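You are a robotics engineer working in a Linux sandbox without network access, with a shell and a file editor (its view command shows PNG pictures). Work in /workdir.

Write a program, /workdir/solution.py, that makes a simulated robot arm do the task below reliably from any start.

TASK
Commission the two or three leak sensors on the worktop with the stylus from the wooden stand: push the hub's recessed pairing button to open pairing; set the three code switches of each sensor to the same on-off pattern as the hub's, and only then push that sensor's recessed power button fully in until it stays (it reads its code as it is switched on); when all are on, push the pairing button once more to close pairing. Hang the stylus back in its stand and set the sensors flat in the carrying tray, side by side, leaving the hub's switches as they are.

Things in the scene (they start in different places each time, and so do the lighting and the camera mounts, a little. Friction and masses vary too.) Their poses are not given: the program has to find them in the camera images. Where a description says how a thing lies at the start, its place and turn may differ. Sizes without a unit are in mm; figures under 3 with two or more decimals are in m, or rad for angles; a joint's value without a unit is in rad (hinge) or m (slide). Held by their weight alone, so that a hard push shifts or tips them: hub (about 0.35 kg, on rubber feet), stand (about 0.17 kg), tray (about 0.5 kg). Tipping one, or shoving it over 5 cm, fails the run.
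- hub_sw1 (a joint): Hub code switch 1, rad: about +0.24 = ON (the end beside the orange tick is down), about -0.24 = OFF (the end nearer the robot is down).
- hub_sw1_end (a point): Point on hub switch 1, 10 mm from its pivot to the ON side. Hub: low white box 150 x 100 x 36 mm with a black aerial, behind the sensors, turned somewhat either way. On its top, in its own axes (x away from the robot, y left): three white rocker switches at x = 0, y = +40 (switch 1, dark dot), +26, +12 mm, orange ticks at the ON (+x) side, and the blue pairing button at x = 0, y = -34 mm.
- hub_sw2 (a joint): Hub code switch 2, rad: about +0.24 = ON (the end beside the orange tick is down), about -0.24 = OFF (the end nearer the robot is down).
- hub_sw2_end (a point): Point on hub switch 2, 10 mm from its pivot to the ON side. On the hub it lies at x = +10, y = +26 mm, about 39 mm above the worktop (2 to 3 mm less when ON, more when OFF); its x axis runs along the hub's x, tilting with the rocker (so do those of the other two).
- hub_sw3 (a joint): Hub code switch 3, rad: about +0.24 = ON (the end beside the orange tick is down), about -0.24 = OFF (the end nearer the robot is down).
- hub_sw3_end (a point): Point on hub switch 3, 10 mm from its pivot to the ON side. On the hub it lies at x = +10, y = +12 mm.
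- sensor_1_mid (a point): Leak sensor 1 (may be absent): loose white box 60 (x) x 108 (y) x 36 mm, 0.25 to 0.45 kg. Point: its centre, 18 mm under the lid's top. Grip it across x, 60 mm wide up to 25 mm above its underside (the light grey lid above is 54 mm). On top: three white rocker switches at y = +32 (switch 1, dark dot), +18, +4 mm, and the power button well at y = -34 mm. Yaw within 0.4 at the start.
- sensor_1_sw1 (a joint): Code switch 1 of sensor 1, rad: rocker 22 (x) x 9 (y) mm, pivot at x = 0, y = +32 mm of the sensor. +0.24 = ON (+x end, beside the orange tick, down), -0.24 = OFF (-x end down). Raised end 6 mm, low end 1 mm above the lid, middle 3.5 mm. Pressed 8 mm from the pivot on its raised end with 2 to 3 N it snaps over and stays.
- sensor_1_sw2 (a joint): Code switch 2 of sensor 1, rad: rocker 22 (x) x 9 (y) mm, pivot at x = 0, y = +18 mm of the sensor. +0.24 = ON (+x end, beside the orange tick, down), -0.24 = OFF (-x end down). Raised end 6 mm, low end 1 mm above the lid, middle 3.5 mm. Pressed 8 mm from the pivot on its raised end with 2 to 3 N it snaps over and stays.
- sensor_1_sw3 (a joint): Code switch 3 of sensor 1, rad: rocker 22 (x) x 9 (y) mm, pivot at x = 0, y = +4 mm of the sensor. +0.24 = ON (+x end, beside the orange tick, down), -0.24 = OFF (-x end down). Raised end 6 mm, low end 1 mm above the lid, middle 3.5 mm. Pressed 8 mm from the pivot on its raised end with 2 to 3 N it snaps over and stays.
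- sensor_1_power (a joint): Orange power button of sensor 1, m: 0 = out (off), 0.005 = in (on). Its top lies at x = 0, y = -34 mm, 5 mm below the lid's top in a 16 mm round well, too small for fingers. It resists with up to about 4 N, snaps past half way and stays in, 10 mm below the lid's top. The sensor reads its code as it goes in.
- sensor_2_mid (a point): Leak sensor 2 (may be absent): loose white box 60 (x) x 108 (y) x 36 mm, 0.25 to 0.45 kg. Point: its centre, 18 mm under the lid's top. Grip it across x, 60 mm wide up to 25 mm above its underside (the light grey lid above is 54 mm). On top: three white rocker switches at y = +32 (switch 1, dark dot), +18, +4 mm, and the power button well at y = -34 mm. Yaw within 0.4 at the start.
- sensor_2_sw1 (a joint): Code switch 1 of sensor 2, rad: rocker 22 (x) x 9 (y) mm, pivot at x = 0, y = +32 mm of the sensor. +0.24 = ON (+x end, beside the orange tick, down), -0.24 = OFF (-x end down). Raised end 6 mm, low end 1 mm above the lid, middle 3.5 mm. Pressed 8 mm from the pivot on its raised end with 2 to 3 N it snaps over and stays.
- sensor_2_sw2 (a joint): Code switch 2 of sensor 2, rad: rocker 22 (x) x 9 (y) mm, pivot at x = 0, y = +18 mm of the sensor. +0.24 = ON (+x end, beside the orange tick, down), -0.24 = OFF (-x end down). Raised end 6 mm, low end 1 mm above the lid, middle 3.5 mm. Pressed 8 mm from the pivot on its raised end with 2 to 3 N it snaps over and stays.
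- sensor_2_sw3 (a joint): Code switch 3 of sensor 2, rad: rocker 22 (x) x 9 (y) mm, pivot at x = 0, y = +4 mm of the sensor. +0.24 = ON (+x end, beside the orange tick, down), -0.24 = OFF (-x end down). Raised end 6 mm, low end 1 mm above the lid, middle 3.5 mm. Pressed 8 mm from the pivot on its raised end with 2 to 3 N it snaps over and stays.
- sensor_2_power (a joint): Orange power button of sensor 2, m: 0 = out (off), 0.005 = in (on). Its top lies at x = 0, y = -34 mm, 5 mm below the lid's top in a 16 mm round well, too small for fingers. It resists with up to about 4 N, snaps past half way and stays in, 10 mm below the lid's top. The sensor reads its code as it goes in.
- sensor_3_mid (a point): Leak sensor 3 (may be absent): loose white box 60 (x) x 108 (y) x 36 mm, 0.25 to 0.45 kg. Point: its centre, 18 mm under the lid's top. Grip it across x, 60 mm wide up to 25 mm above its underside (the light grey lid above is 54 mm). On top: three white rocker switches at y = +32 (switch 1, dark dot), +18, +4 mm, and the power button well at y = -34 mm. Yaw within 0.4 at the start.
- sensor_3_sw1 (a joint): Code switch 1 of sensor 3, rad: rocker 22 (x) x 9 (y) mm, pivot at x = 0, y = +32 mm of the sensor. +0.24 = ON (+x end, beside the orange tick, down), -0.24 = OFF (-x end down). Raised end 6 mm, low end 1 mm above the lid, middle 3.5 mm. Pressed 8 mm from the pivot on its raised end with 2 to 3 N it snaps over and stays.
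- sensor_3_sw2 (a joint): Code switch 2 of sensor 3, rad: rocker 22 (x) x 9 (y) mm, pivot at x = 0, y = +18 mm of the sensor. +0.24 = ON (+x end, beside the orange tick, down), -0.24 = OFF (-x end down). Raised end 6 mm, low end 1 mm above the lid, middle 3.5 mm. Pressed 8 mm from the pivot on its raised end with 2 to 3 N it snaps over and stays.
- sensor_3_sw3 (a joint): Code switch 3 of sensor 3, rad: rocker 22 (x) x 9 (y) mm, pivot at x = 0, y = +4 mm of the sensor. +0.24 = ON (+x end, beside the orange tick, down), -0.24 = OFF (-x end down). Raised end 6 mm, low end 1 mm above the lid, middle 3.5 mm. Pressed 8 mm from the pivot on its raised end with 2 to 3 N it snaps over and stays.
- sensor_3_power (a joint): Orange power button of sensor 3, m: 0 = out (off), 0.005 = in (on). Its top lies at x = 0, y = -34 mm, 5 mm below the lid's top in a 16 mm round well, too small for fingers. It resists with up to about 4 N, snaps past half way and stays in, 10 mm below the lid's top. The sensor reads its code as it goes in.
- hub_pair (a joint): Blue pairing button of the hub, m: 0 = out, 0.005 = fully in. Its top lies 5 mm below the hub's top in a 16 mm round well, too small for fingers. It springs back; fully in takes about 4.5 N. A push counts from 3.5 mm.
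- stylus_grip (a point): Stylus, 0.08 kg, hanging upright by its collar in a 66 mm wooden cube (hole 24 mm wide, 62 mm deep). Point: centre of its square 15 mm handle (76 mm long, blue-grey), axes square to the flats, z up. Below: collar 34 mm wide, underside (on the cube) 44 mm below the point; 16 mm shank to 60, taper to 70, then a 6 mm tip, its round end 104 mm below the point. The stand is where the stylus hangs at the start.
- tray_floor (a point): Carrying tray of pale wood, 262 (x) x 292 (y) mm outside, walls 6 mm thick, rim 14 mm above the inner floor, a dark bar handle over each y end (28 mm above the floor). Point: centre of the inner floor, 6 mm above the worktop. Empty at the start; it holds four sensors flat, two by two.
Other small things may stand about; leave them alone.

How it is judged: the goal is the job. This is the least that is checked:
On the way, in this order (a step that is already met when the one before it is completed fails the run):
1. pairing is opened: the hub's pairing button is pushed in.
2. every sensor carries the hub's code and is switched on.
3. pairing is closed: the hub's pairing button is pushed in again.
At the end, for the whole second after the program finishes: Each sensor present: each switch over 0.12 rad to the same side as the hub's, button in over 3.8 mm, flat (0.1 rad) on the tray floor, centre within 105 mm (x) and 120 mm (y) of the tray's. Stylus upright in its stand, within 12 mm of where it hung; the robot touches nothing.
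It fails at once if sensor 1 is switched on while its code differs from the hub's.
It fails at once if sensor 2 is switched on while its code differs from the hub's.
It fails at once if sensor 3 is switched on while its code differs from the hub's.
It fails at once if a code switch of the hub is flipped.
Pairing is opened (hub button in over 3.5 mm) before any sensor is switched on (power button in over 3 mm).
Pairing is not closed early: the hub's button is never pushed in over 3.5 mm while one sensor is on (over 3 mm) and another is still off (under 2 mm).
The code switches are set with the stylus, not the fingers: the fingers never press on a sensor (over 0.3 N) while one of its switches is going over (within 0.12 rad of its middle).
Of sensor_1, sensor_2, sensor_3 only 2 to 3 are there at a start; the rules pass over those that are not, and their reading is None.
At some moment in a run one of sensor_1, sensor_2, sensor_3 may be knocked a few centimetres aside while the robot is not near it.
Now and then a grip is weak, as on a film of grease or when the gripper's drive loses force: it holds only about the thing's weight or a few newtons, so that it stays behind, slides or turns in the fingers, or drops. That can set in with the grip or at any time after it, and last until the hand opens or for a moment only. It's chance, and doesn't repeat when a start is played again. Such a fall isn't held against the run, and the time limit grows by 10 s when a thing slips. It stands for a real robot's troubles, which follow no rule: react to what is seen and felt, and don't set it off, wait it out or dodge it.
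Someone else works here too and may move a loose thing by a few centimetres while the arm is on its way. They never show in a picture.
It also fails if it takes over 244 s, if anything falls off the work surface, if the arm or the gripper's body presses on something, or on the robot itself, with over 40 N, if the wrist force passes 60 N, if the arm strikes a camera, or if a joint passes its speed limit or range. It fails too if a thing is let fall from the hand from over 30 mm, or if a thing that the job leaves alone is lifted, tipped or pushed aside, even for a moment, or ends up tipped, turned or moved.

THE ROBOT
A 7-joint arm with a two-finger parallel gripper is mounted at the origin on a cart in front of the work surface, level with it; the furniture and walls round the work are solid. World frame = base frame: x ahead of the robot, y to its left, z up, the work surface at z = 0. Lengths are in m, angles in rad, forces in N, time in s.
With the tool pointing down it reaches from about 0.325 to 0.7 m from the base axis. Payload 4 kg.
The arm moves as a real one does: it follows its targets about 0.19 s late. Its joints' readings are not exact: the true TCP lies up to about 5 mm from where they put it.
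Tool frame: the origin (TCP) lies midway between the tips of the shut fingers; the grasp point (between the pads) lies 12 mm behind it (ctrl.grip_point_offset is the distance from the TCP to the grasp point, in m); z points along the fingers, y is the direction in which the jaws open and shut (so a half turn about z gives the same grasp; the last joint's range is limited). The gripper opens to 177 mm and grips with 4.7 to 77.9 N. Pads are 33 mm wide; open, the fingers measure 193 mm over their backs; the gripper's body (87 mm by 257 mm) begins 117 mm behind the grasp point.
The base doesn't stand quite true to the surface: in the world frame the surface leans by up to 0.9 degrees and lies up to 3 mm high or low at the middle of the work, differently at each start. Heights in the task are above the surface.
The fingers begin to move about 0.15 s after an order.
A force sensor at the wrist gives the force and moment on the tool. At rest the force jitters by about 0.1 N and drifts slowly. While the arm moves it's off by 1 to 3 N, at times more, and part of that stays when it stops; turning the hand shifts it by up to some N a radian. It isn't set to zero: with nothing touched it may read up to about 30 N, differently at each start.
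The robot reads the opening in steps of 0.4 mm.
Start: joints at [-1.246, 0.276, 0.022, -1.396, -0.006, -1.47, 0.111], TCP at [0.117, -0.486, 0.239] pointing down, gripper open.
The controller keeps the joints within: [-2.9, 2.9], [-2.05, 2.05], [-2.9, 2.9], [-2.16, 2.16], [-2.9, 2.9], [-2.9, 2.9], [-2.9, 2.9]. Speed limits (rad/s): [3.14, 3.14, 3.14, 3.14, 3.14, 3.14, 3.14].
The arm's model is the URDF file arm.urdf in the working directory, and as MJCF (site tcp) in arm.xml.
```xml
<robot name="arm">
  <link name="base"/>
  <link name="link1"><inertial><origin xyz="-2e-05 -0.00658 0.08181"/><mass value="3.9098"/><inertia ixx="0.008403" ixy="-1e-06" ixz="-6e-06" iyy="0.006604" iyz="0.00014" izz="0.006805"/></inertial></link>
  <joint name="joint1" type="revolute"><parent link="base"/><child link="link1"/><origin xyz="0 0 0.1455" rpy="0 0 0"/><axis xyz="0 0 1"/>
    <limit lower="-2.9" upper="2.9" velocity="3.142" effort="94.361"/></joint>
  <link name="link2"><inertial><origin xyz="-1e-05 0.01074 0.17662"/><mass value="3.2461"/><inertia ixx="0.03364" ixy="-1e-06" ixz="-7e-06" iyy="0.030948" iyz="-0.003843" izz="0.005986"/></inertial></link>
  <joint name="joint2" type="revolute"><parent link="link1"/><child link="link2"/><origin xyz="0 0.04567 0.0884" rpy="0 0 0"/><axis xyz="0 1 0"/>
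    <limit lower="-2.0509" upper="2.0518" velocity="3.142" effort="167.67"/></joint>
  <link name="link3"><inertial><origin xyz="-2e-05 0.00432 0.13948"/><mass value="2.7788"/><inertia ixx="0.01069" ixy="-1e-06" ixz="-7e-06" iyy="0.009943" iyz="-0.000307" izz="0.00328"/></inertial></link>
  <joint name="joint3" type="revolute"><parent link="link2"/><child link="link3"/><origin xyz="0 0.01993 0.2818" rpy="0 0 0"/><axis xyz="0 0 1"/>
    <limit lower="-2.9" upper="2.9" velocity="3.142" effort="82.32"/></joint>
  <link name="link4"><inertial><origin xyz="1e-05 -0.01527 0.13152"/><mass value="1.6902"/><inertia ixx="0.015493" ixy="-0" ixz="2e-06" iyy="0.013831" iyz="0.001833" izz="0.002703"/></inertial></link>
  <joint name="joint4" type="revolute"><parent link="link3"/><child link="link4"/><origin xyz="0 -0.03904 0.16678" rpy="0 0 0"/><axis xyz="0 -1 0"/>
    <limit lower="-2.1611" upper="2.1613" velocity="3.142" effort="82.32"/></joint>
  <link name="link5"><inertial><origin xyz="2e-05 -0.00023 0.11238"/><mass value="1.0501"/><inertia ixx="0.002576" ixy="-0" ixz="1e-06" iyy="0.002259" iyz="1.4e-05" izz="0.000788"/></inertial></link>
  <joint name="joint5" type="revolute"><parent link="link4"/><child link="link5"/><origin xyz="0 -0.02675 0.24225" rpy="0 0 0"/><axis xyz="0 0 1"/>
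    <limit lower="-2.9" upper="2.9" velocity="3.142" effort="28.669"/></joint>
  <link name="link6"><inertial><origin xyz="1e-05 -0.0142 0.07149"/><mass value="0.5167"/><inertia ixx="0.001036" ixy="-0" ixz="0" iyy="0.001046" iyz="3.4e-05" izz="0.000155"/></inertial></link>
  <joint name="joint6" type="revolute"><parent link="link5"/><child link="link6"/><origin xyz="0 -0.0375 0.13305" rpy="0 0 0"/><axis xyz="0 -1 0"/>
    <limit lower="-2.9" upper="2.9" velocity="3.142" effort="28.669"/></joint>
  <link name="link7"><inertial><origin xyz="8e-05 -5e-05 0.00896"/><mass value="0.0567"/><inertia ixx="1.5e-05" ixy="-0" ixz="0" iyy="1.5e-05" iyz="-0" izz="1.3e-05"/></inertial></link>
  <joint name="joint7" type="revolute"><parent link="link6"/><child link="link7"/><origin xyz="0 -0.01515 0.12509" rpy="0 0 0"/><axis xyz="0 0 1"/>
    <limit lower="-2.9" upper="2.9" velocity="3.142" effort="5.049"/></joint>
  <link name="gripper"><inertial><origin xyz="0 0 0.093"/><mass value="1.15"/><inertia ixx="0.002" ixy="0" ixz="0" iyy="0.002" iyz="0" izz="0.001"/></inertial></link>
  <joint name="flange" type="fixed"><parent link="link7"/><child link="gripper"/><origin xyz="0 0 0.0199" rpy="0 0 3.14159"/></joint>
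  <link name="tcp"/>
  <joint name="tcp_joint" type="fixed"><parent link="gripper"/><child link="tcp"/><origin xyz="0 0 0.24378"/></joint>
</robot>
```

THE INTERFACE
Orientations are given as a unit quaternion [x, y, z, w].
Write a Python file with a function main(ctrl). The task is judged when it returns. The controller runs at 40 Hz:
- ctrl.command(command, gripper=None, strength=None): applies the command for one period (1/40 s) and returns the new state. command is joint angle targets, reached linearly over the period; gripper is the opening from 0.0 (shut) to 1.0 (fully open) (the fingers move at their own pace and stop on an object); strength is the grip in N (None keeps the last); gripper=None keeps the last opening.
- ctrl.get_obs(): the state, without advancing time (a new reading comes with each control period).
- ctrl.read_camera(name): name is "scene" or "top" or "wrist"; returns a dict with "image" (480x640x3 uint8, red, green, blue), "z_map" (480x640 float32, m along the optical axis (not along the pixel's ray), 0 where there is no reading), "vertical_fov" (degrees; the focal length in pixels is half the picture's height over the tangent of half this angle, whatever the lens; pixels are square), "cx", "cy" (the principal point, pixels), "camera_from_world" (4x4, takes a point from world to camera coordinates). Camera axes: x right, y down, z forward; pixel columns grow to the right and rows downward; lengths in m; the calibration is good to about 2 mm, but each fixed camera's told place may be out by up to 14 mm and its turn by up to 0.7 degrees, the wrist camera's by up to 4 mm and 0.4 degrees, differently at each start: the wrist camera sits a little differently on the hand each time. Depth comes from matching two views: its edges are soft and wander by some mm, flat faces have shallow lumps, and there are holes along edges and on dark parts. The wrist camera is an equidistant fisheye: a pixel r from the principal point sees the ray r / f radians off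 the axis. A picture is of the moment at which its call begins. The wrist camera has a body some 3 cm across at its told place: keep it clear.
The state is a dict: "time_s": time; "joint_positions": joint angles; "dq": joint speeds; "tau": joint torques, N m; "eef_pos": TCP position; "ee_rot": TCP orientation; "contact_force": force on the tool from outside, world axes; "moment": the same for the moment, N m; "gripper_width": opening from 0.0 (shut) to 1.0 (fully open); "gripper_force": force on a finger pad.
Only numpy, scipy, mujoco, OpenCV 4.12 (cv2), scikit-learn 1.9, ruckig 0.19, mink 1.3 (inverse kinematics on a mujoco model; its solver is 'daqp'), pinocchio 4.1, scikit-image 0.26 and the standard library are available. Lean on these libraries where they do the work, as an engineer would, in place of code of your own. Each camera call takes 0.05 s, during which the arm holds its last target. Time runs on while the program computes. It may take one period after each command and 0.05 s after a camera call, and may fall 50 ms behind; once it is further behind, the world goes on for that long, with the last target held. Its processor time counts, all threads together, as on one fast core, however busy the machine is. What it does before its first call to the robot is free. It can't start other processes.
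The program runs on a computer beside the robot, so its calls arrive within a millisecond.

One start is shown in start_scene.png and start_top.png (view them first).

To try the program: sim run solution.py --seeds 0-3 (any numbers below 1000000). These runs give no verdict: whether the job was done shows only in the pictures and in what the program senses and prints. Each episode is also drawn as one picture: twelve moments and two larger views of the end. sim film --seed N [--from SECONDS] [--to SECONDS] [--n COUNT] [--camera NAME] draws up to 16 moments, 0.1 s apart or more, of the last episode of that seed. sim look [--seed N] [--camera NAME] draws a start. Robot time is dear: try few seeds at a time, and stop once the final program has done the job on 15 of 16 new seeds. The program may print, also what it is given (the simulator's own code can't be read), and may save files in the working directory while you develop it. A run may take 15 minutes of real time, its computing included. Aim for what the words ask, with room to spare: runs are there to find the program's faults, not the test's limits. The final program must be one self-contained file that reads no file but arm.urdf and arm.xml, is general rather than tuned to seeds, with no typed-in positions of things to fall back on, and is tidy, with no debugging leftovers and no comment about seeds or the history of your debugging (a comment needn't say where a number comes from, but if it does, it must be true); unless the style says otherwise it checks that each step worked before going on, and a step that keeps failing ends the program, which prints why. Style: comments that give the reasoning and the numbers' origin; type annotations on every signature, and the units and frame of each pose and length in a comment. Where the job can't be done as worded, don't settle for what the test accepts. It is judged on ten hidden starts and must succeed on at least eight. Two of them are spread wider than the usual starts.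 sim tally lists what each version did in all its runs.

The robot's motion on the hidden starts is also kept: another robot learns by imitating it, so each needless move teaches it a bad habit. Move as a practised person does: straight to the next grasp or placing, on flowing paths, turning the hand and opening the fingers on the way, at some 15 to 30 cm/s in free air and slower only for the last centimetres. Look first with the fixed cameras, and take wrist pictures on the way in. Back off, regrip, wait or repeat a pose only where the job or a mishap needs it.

View /workdir/start_scene.png

View /workdir/start_top.png

```bash
cd /workdir; ls -la; cat arm.xml; cat arm.urdf | head -50; sim --help; nproc; python -V
```

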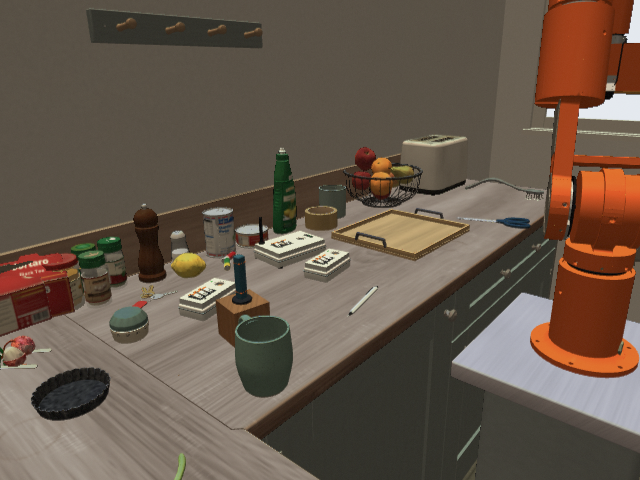

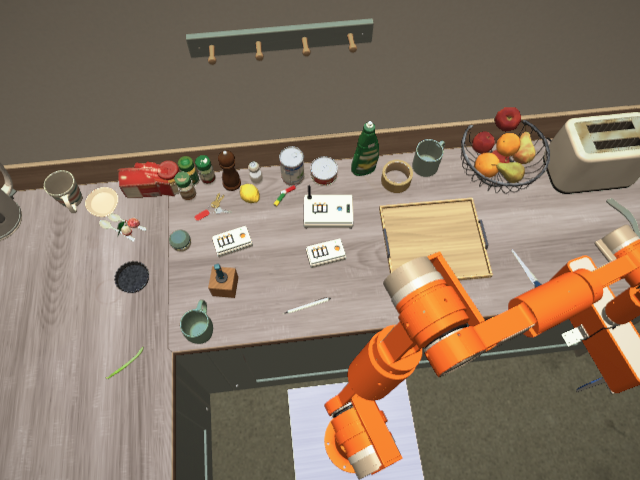

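```text
total 776
drwxr-xr-x  3 agent agent   4096 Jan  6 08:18 .
drwxr-xr-x 23 root  root    4096 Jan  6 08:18 ..
-rw-r--r--  1 agent agent   3474 Jan  1  1970 arm.urdf
-rw-r--r--  1 agent agent   2416 Jan  1  1970 arm.xml
drwxr-xr-x  2 agent agent   4096 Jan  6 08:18 pics
-rw-r--r--  1 agent agent 412604 Jan  1  1970 start_scene.png
-rw-r--r--  1 agent agent 357104 Jan  1  1970 start_top.png
<mujoco model="arm">
  <compiler angle="radian" eulerseq="XYZ"/>
  <worldbody>
    <body name="link1" pos="0 0 0.1455" euler="0 0 0">
      <joint name="joint1" axis="0 0 1" range="-2.9 2.9" armature="0.491"/>
      <inertial pos="-2e-05 -0.00658 0.08181" mass="3.9098" fullinertia="0.008403 0.006604 0.006805 -1e-06 -6e-06 0.00014"/>
      <body name="link2" pos="0 0.04567 0.0884" euler="0 0 0">
        <joint name="joint2" axis="0 1 0" range="-2.0509 2.0518" armature="0.899"/>
        <inertial pos="-1e-05 0.01074 0.17662" mass="3.2461" fullinertia="0.03364 0.030948 0.005986 -1e-06 -7e-06 -0.003843"/>
        <body name="link3" pos="0 0.01993 0.2818" euler="0 0 0">
          <joint name="joint3" axis="0 0 1" range="-2.9 2.9" armature="0.234"/>
          <inertial pos="-2e-05 0.00432 0.13948" mass="2.7788" fullinertia="0.01069 0.009943 0.00328 -1e-06 -7e-06 -0.000307"/>
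          <body name="link4" pos="0 -0.03904 0.16678" euler="0 0 0">
            <joint name="joint4" axis="0 -1 0" range="-2.1611 2.1613" armature="0.274"/>
            <inertial pos="1e-05 -0.01527 0.13152" mass="1.6902" fullinertia="0.015493 0.013831 0.002703 -0 2e-06 0.001833"/>
            <body name="link5" pos="0 -0.02675 0.24225" euler="0 0 0">
              <joint name="joint5" axis="0 0 1" range="-2.9 2.9" armature="0.0426"/>
              <inertial pos="2e-05 -0.00023 0.11238" mass="1.0501" fullinertia="0.002576 0.002259 0.000788 -0 1e-06 1.4e-05"/>
              <body name="link6" pos="0 -0.0375 0.13305" euler="0 0 0">
                <joint name="joint6" axis="0 -1 0" range="-2.9 2.9" armature="0.0416"/>
                <inertial pos="1e-05 -0.0142 0.07149" mass="0.5167" fullinertia="0.001036 0.001046 0.000155 -0 0 3.4e-05"/>
                <body name="link7" pos="0 -0.01515 0.12509" euler="0 0 0">
                  <joint name="joint7" axis="0 0 1" range="-2.9 2.9" armature="0.0058"/>
                  <inertial pos="8e-05 -5e-05 0.00896" mass="0.0567" fullinertia="1.5e-05 1.5e-05 1.3e-05 -0 0 -0"/>
                  <body name="gripper" pos="0 0 0.0199" euler="0 0 3.14159">
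                    <inertial pos="0 0 0.093" mass="1.15" diaginertia="0.002 0.002 0.001"/>
                    <site name="tcp" pos="0 0 0.24378"/>
                  </body>
                </body>
              </body>
            </body>
          </body>
        </body>
      </body>
    </body>
  </worldbody>
</mujoco><robot name="arm">
  <link name="base"/>
  <link name="link1"><inertial><origin xyz="-2e-05 -0.00658 0.08181"/><mass value="3.9098"/><inertia ixx="0.008403" ixy="-1e-06" ixz="-6e-06" iyy="0.006604" iyz="0.00014" izz="0.006805"/></inertial></link>
  <joint name="joint1" type="revolute"><parent link="base"/><child link="link1"/><origin xyz="0 0 0.1455" rpy="0 0 0"/><axis xyz="0 0 1"/>
    <limit lower="-2.9" upper="2.9" velocity="3.142" effort="94.361"/></joint>
  <link name="link2"><inertial><origin xyz="-1e-05 0.01074 0.17662"/><mass value="3.2461"/><inertia ixx="0.03364" ixy="-1e-06" ixz="-7e-06" iyy="0.030948" iyz="-0.003843" izz="0.005986"/></inertial></link>
  <joint name="joint2" type="revolute"><parent link="link1"/><child link="link2"/><origin xyz="0 0.04567 0.0884" rpy="0 0 0"/><axis xyz="0 1 0"/>
    <limit lower="-2.0509" upper="2.0518" velocity="3.142" effort="167.67"/></joint>
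  <link name="link3"><inertial><origin xyz="-2e-05 0.00432 0.13948"/><mass value="2.7788"/><inertia ixx="0.01069" ixy="-1e-06" ixz="-7e-06" iyy="0.009943" iyz="-0.000307" izz="0.00328"/></inertial></link>
  <joint name="joint3" type="revolute"><parent link="link2"/><child link="link3"/><origin xyz="0 0.01993 0.2818" rpy="0 0 0"/><axis xyz="0 0 1"/>
    <limit lower="-2.9" upper="2.9" velocity="3.142" effort="82.32"/></joint>
  <link name="link4"><inertial><origin xyz="1e-05 -0.01527 0.13152"/><mass value="1.6902"/><inertia ixx="0.015493" ixy="-0" ixz="2e-06" iyy="0.013831" iyz="0.001833" izz="0.002703"/></inertial></link>
  <joint name="joint4" type="revolute"><parent link="link3"/><child link="link4"/><origin xyz="0 -0.03904 0.16678" rpy="0 0 0"/><axis xyz="0 -1 0"/>
    <limit lower="-2.1611" upper="2.1613" velocity="3.142" effort="82.32"/></joint>
  <link name="link5"><inertial><origin xyz="2e-05 -0.00023 0.11238"/><mass value="1.0501"/><inertia ixx="0.002576" ixy="-0" ixz="1e-06" iyy="0.002259" iyz="1.4e-05" izz="0.000788"/></inertial></link>
  <joint name="joint5" type="revolute"><parent link="link4"/><child link="link5"/><origin xyz="0 -0.02675 0.24225" rpy="0 0 0"/><axis xyz="0 0 1"/>
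    <limit lower="-2.9" upper="2.9" velocity="3.142" effort="28.669"/></joint>
  <link name="link6"><inertial><origin xyz="1e-05 -0.0142 0.07149"/><mass value="0.5167"/><inertia ixx="0.001036" ixy="-0" ixz="0" iyy="0.001046" iyz="3.4e-05" izz="0.000155"/></inertial></link>
  <joint name="joint6" type="revolute"><parent link="link5"/><child link="link6"/><origin xyz="0 -0.0375 0.13305" rpy="0 0 0"/><axis xyz="0 -1 0"/>
    <limit lower="-2.9" upper="2.9" velocity="3.142" effort="28.669"/></joint>
  <link name="link7"><inertial><origin xyz="8e-05 -5e-05 0.00896"/><mass value="0.0567"/><inertia ixx="1.5e-05" ixy="-0" ixz="0" iyy="1.5e-05" iyz="-0" izz="1.3e-05"/></inertial></link>
  <joint name="joint7" type="revolute"><parent link="link6"/><child link="link7"/><origin xyz="0 -0.01515 0.12509" rpy="0 0 0"/><axis xyz="0 0 1"/>
    <limit lower="-2.9" upper="2.9" velocity="3.142" effort="5.049"/></joint>
  <link name="gripper"><inertial><origin xyz="0 0 0.093"/><mass value="1.15"/><inertia ixx="0.002" ixy="0" ixz="0" iyy="0.002" iyz="0" izz="0.001"/></inertial></link>
  <joint name="flange" type="fixed"><parent link="link7"/><child link="gripper"/><origin xyz="0 0 0.0199" rpy="0 0 3.14159"/></joint>
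  <link name="tcp"/>
  <joint name="tcp_joint" type="fixed"><parent link="gripper"/><child link="tcp"/><origin xyz="0 0 0.24378"/></joint>
</robot>usage: sim [-h] {run,look,film,tally} ...

positional arguments:
  {run,look,film,tally}

options:
  -h, --help            show this help message and exit
4
Python 3.13.15
```

```bash
cd /workdir; for c in run look film tally; do sim $c --help; done; ls pics; sim tally
```

```bash
cd /workdir; for s in 1 2 3 4 5 6; do sim look --seed $s --camera top; done; sim look --seed 1 --camera wrist; ls pics
```

```text
usage: sim run [-h] [--seeds SEEDS] [--film] program

positional arguments:
  program

options:
  -h, --help     show this help message and exit
  --seeds SEEDS
  --film
usage: sim look [-h] [--seed SEED] [--camera CAMERA]

options:
  -h, --help       show this help message and exit
  --seed SEED
  --camera CAMERA
usage: sim film [-h] [--seed SEED] [--from START] [--to STOP] [--n N]
                [--camera CAMERA]

options:
  -h, --help       show this help message and exit
  --seed SEED
  --from START
  --to STOP
  --n N
  --camera CAMERA
usage: sim tally [-h] [program]

positional arguments:
  program

options:
  -h, --help  show this help message and exit
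no runs yet
```

```text
picture: /workdir/pics/look_1.png
picture: /workdir/pics/look_2.png
picture: /workdir/pics/look_3.png
picture: /workdir/pics/look_4.png
picture: /workdir/pics/look_5.png
picture: /workdir/pics/look_6.png
picture: /workdir/pics/look_7.png
look_1.png
look_2.png
look_3.png
look_4.png
look_5.png
look_6.png
look_7.png
```

```bash
cd /workdir; python -c "
import cv2,numpy as np
ims=[cv2.imread(f'pics/look_{i}.png') for i in range(1,7)]
print(ims[0].shape)
cv2.imwrite('m.png',np.vstack([np.hstack(ims[:3]),np.hstack(ims[3:])]))"
```

View /workdir/m.png

View /workdir/pics/look_7.png

```text
(480, 640, 3)
```

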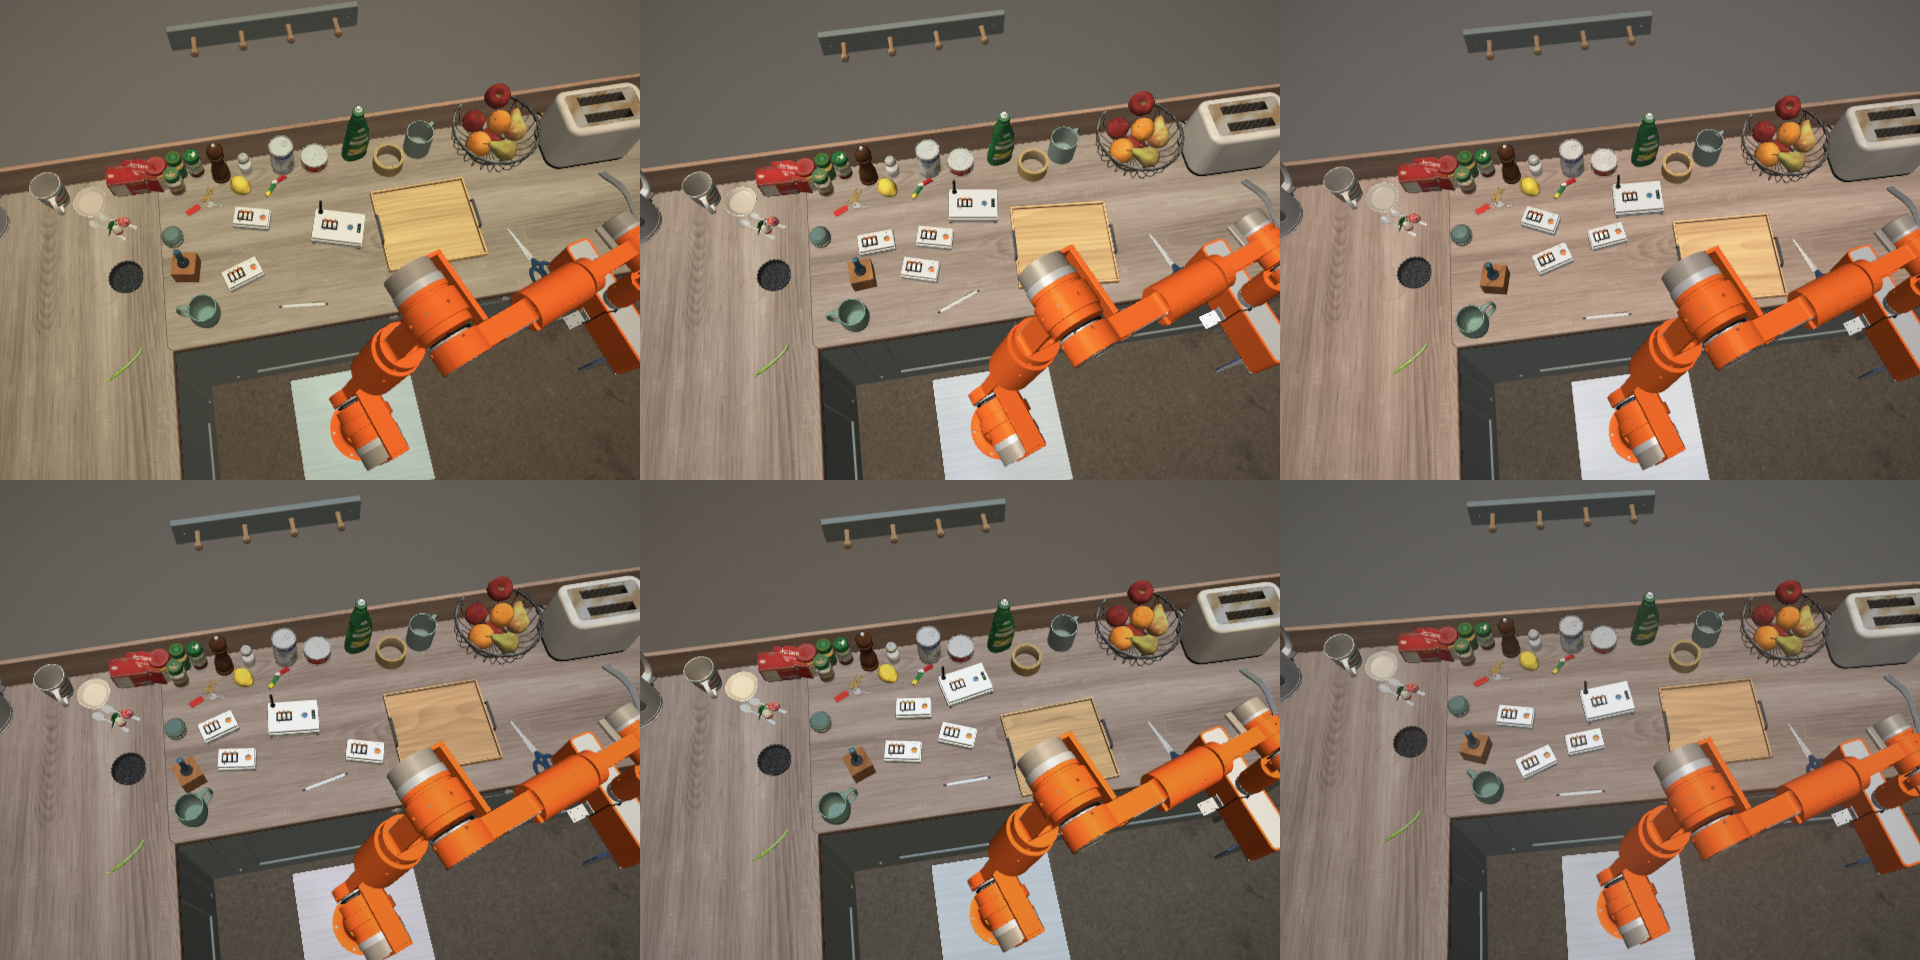

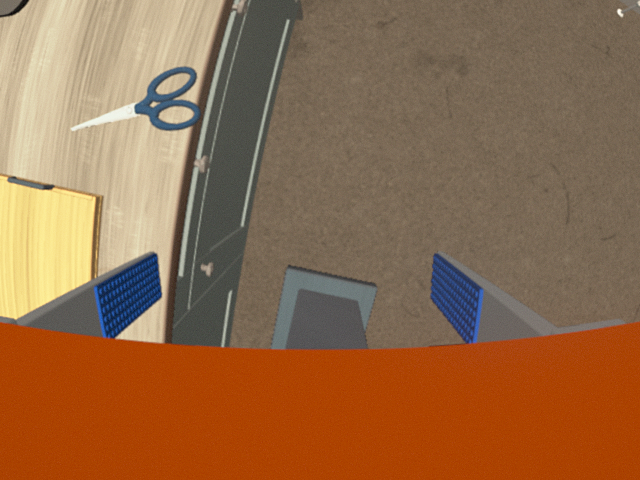

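```bash
cd /workdir; mkdir -p dev data; cat > dev/dump.py <<'E'
import pickle,os,time,glob
def main(ctrl):
    o=ctrl.get_obs()
    d={n:ctrl.read_camera(n) for n in ("top","scene","wrist")}
    d['top2']=ctrl.read_camera('top')
    d['obs']=o
    print(o, ctrl.grip_point_offset, [a for a in dir(ctrl) if not a.startswith('_')])
    pickle.dump(d,open(f'/workdir/data/start_{time.time_ns()}.pkl','wb'))
E
sim run dev/dump.py --seeds 0-11; ls data
```

```text
seed 0: ran (1.5 s)
  peaks (forces smoothed over 0.04 s; joint_speed as a share of its limit): {'wrist_N': 0.02, 'joint_speed': 0.0}
  printed:
    {'time_s': 0.0, 'joint_positions': array([-1.24518446,  0.27981074,  0.02608944, -1.39633809, -0.00401686,
           -1.46785495,  0.11129101]), 'dq': array([-0.00076285, -0.00018844, -0.00044359,  0.0007337 ,  0.00033017,
            0.00116006,  0.0001267 ]), 'tau': array([-1.37395236e-01, -2.12547620e+01, -9.70935690e-01,  1.54263242e+01,
           -1.01805940e+00,  7.20384339e-02,  4.13244746e-03]), 'eef_pos': array([ 0.11990753, -0.48623524,  0.23619282]), 'ee_rot': array([ 7.86614487e-01, -6.17441275e-01, -1.41168094e-04, -1.97478865e-03]), 'contact_force': array([  3.3525358 ,   6.49784029, -10.88734383]), 'moment': array([ 0.22355094, -0.01109562,  0.06090517]), 'gripper_force': 0.0, 'gripper_width': 1.0004509582863585} 0.0115 ['MotionError', 'command', 'get_obs', 'grip_point_offset', 'read_camera']
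seed 1: ran (1.5 s)
  peaks (forces smoothed over 0.04 s; joint_speed as a share of its limit): {'wrist_N': 0.27, 'joint_speed': 0.0}
  printed:
    {'time_s': 0.0, 'joint_positions': array([-1.24790304,  0.27573376,  0.02596186, -1.40012198, -0.00416733,
           -1.46781086,  0.11333526]), 'dq': array([ 0.00011409, -0.00042072,  0.001063  ,  0.00011468,  0.00062165,
            0.00085258,  0.0001944 ]), 'tau': array([ 5.38704484e-01, -2.84422381e+01, -6.95063922e-01,  1.16946804e+01,
           -9.23900390e-01, -2.49759178e-02,  4.23983596e-03]), 'eef_pos': array([ 0.11792857, -0.4850673 ,  0.23682639]), 'ee_rot': array([ 7.85117466e-01, -6.19344367e-01, -7.34841270e-05, -1.76471393e-03]), 'contact_force': array([ 0.98262849, -6.1558895 , -2.80640491]), 'moment': array([ 0.01688284, -0.01393137,  0.02520382]), 'gripper_force': 0.0, 'gripper_width': 1.0004509582863585} 0.0115 ['MotionError', 'command', 'get_obs', 'grip_point_offset', 'read_camera']
seed 2: ran (1.5 s)
  peaks (forces smoothed over 0.04 s; joint_speed as a share of its limit): {'wrist_N': 0.11, 'joint_speed': 0.0}
  printed:
    {'time_s': 0.0, 'joint_positions': array([-1.24422865,  0.27573459,  0.02616344, -1.40006275, -0.00402498,
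           -1.46841834,  0.11140748]), 'dq': array([ 2.64286017e-03, -1.53874055e-04,  2.20378721e-03, -1.18792081e-03,
           -4.95468956e-05,  4.31713659e-04, -8.99757311e-04]), 'tau': array([-2.54584914e-01, -2.82778516e+01, -8.08479969e-01,  1.16456416e+01,
           -1.02388049e+00,  3.05141537e-02,  8.94258325e-03]), 'eef_pos': array([ 0.11978657, -0.48440202,  0.23683537]), 'ee_rot': array([ 7.86904356e-01, -6.17071714e-01, -2.56500393e-04, -1.99217463e-03]), 'contact_force': array([-0.25017527, -2.37758814, -9.33292743]), 'moment': array([ 0.03842905, -0.14058279,  0.03388536]), 'gripper_force': 0.0, 'gripper_width': 1.0004509582863585} 0.0115 ['MotionError', 'command', 'get_obs', 'grip_point_offset', 'read_camera']
seed 3: ran (1.5 s)
  peaks (forces smoothed over 0.04 s; joint_speed as a share of its limit): {'wrist_N': 0.38, 'joint_speed': 0.0}
  printed:
    {'time_s': 0.0, 'joint_positions': array([-1.24408074,  0.2757311 ,  0.02623657, -1.40003888, -0.00600828,
           -1.46783206,  0.11111047]), 'dq': array([-2.05946214e-03,  1.76785941e-04, -1.54830767e-03,  6.67684773e-05,
           -4.13849877e-04, -4.75287661e-04,  8.86382817e-05]), 'tau': array([-5.43210174e-01, -2.85704942e+01, -9.95850205e-01,  1.15751517e+01,
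           -1.66665127e+00, -2.28735044e-02,  1.36070498e-02]), 'eef_pos': array([ 0.1192596 , -0.48487889,  0.23694554]), 'ee_rot': array([ 7.87127544e-01, -6.16789243e-01, -5.08477114e-04, -1.00010653e-03]), 'contact_force': array([ 3.05525343, -0.03180142,  0.24720192]), 'moment': array([-0.00403081, -0.0414285 ,  0.02162556]), 'gripper_force': 0.0, 'gripper_width': 1.0004509582863585} 0.0115 ['MotionError', 'command', 'get_obs', 'grip_point_offset', 'read_camera']
seed 4: ran (1.5 s)
  peaks (forces smoothed over 0.04 s; joint_speed as a share of its limit): {'wrist_N': 0.11, 'joint_speed': 0.0}
  printed:
    {'time_s': 0.0, 'joint_positions': array([-1.24788645,  0.27573575,  0.02608611, -1.400083  , -0.00610177,
           -1.46772044,  0.11279298]), 'dq': array([-6.37245651e-04, -8.64017308e-04, -6.31964475e-04,  1.26726784e-04,
           -5.08110115e-04, -2.29958878e-05,  1.40382491e-03]), 'tau': array([ 3.29118223e-01, -2.85696389e+01, -5.70620729e-01,  1.16504917e+01,
           -1.59316559e+00,  1.38661600e-02,  9.63654575e-03]), 'eef_pos': array([ 0.11731498, -0.48537305,  0.236936  ]), 'ee_rot': array([ 7.85390353e-01, -6.18999892e-01, -5.16302040e-04, -9.27546513e-04]), 'contact_force': array([-7.58170438, -0.61636454, -2.30355684]), 'moment': array([-0.03042803,  0.20551751,  0.07148989]), 'gripper_force': 0.0, 'gripper_width': 1.0004509582863585} 0.0115 ['MotionError', 'command', 'get_obs', 'grip_point_offset', 'read_camera']
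seed 5: ran (1.5 s)
  peaks (forces smoothed over 0.04 s; joint_speed as a share of its limit): {'wrist_N': 0.21, 'joint_speed': 0.0}
  printed:
    {'time_s': 0.0, 'joint_positions': array([-1.24427118,  0.27572884,  0.02607469, -1.40007948, -0.00403995,
           -1.46999226,  0.11142618]), 'dq': array([-9.05576134e-04, -7.82776070e-04, -2.72351176e-04, -3.33823569e-05,
           -1.30274069e-04, -7.42556875e-04, -2.51234072e-04]), 'tau': array([-2.07114950e-01, -2.81208035e+01, -9.72804920e-01,  1.16565011e+01,
           -1.02078782e+00,  4.58851259e-02,  5.94008505e-03]), 'eef_pos': array([ 0.11950404, -0.48383297,  0.23683741]), 'ee_rot': array([ 0.78685935, -0.61712702, -0.00094102, -0.00239236]), 'contact_force': array([ 1.50949215, -7.65097292, -1.48783707]), 'moment': array([-0.51462657, -0.05068174, -0.25132417]), 'gripper_force': 0.0, 'gripper_width': 1.0004509582863585} 0.0115 ['MotionError', 'command', 'get_obs', 'grip_point_offset', 'read_camera']
seed 6: ran (1.5 s)
  peaks (forces smoothed over 0.04 s; joint_speed as a share of its limit): {'wrist_N': 0.11, 'joint_speed': 0.0}
  printed:
    {'time_s': 0.0, 'joint_positions': array([-1.24788402,  0.27573164,  0.02598825, -1.39631758, -0.0041171 ,
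           -1.46916577,  0.1125768 ]), 'dq': array([ 0.00219636, -0.00072875,  0.00129835,  0.00116793,  0.00134495,
           -0.00043305, -0.00019789]), 'tau': array([ 2.95819550e-01, -2.83647354e+01, -7.23964588e-01,  1.54361131e+01,
           -9.53815666e-01,  1.88632391e-02,  1.25627157e-02]), 'eef_pos': array([ 0.11833362, -0.48609279,  0.23824364]), 'ee_rot': array([ 0.7853588 , -0.619039  ,  0.00098366, -0.00114243]), 'contact_force': array([-3.41427006,  8.62977924,  0.96513775]), 'moment': array([ 0.2715449 ,  0.13252721, -0.22387512]), 'gripper_force': 0.0, 'gripper_width': 1.0004509582863585} 0.0115 ['MotionError', 'command', 'get_obs', 'grip_point_offset', 'read_camera']
seed 7: ran (1.5 s)
  peaks (forces smoothed over 0.04 s; joint_speed as a share of its limit): {'wrist_N': 0.64, 'joint_speed': 0.0}
  printed:
    {'time_s': 0.0, 'joint_positions': array([-1.24406828,  0.27974443,  0.02615633, -1.40000167, -0.00605968,
           -1.4679246 ,  0.1112961 ]), 'dq': array([ 0.0021789 ,  0.00340449,  0.00296214, -0.00276981,  0.00228291,
            0.00143763,  0.00032893]), 'tau': array([-2.79795784e-01, -2.12666389e+01, -1.11771409e+00,  1.16325955e+01,
           -1.59570060e+00,  2.13161210e-02,  1.36714349e-02]), 'eef_pos': array([ 0.11920372, -0.48487798,  0.23496795]), 'ee_rot': array([ 0.78704809, -0.6168841 , -0.00223077, -0.00208223]), 'contact_force': array([ 1.81027735, -6.06405035,  0.67793569]), 'moment': array([-0.14857188, -0.04671568, -0.04433805]), 'gripper_force': 0.0, 'gripper_width': 1.0004509582863585} 0.0115 ['MotionError', 'command', 'get_obs', 'grip_point_offset', 'read_camera']
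seed 8: ran (1.5 s)
  peaks (forces smoothed over 0.04 s; joint_speed as a share of its limit): {'wrist_N': 0.08, 'joint_speed': 0.0}
  printed:
    {'time_s': 0.0, 'joint_positions': array([-1.24783642,  0.27982732,  0.02603586, -1.39634035, -0.00403948,
           -1.46776696,  0.11239261]), 'dq': array([-9.50694154e-04,  5.14790334e-05, -6.98428311e-04,  9.42624203e-04,
           -5.27770340e-04, -2.16507808e-04, -5.71920357e-04]), 'tau': array([ 1.91497055e-01, -2.14782573e+01, -8.48334190e-01,  1.53861700e+01,
           -9.83819322e-01,  2.63288937e-02,  3.26617888e-04]), 'eef_pos': array([ 0.11859472, -0.4865888 ,  0.23618637]), 'ee_rot': array([ 7.85439092e-01, -6.18935902e-01, -1.20070777e-04, -1.94111476e-03]), 'contact_force': array([-0.12078417,  0.3450361 ,  5.46521991]), 'moment': array([ 0.08743099, -0.03333875,  0.00031745]), 'gripper_force': 0.0, 'gripper_width': 1.0004509582863585} 0.0115 ['MotionError', 'command', 'get_obs', 'grip_point_offset', 'read_camera']
seed 9: ran (1.5 s)
  peaks (forces smoothed over 0.04 s; joint_speed as a share of its limit): {'wrist_N': 0.72, 'joint_speed': 0.0}
  printed:
    {'time_s': 0.0, 'joint_positions': array([-1.24788992,  0.27972165,  0.02608827, -1.39999078, -0.00412071,
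           -1.46777086,  0.11332007]), 'dq': array([ 1.08860134e-03,  3.20361095e-03,  1.49534147e-03, -2.47825329e-03,
            1.40791414e-03, -1.96841632e-04, -4.21512190e-05]), 'tau': array([ 4.17462407e-01, -2.15568889e+01, -5.48072555e-01,  1.16355903e+01,
           -9.42388297e-01, -6.46800645e-02, -2.15325737e-03]), 'eef_pos': array([ 0.11803987, -0.48512758,  0.23488513]), 'ee_rot': array([ 0.78515732, -0.61928763, -0.00164699, -0.00284654]), 'contact_force': array([-3.38464354, -2.26552919, -4.8473254 ]), 'moment': array([-0.06382803,  0.02596185,  0.03495201]), 'gripper_force': 0.0, 'gripper_width': 1.0004509582863585} 0.0115 ['MotionError', 'command', 'get_obs', 'grip_point_offset', 'read_camera']
seed 10: ran (1.5 s)
  peaks (forces smoothed over 0.04 s; joint_speed as a share of its limit): {'wrist_N': 0.22, 'joint_speed': 0.0}
  printed:
    {'time_s': 0.0, 'joint_positions': array([-1.24783207,  0.27573747,  0.02605172, -1.40009892, -0.00408284,
           -1.46886243,  0.11264485]), 'dq': array([-1.29260578e-04, -4.62400353e-04,  5.12153924e-05,  2.84987425e-04,
           -3.68145145e-04, -5.14358048e-04, -1.01235493e-04]), 'tau': array([ 2.31050206e-01, -2.82696653e+01, -7.84037494e-01,  1.16855897e+01,
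           -9.56306167e-01,  1.47130481e-02,  9.14202918e-03]), 'eef_pos': array([ 0.11790095, -0.48466759,  0.23682719]), 'ee_rot': array([ 7.85377123e-01, -6.19013897e-01, -4.82838488e-04, -2.08261034e-03]), 'contact_force': array([ 2.1566993 , 11.23509852,  6.54744835]), 'moment': array([-0.11137837,  0.24593394, -0.38764724]), 'gripper_force': 0.0, 'gripper_width': 1.0004509582863585} 0.0115 ['MotionError', 'command', 'get_obs', 'grip_point_offset', 'read_camera']
seed 11: ran (1.5 s)
  peaks (forces smoothed over 0.04 s; joint_speed as a share of its limit): {'wrist_N': 0.03, 'joint_speed': 0.0}
  printed:
    {'time_s': 0.0, 'joint_positions': array([-1.24482733,  0.27985446,  0.02607925, -1.39634412, -0.00619785,
           -1.46777683,  0.11186427]), 'dq': array([-8.08291862e-04, -5.46803688e-04, -3.15811553e-04,  6.57377868e-04,
           -9.26966327e-05,  3.47531415e-05, -6.61163404e-04]), 'tau': array([-1.14304657e-01, -2.17093102e+01, -1.03665755e+00,  1.53612990e+01,
           -1.61863721e+00, -6.95465267e-02,  1.17468449e-02]), 'eef_pos': array([ 0.11929794, -0.48652099,  0.23628139]), 'ee_rot': array([ 7.86615619e-01, -6.17441728e-01, -7.00679696e-04, -1.04395425e-03]), 'contact_force': array([-5.06443038,  3.22275886, -3.85522635]), 'moment': array([ 0.02510849, -0.00382833, -0.03429414]), 'gripper_force': 0.0, 'gripper_width': 1.0004509582863585} 0.0115 ['MotionError', 'command', 'get_obs', 'grip_point_offset', 'read_camera']
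12 run
start_1799223602425089808.pkl
start_1799223602744099576.pkl
start_1799223602765116791.pkl
start_1799223603513800847.pkl
start_1799223608330881792.pkl
start_1799223608638027122.pkl
start_1799223608723650523.pkl
start_1799223610373697704.pkl
start_1799223614948233586.pkl
start_1799223615241340515.pkl
start_1799223615390596712.pkl
start_1799223617264728762.pkl
```

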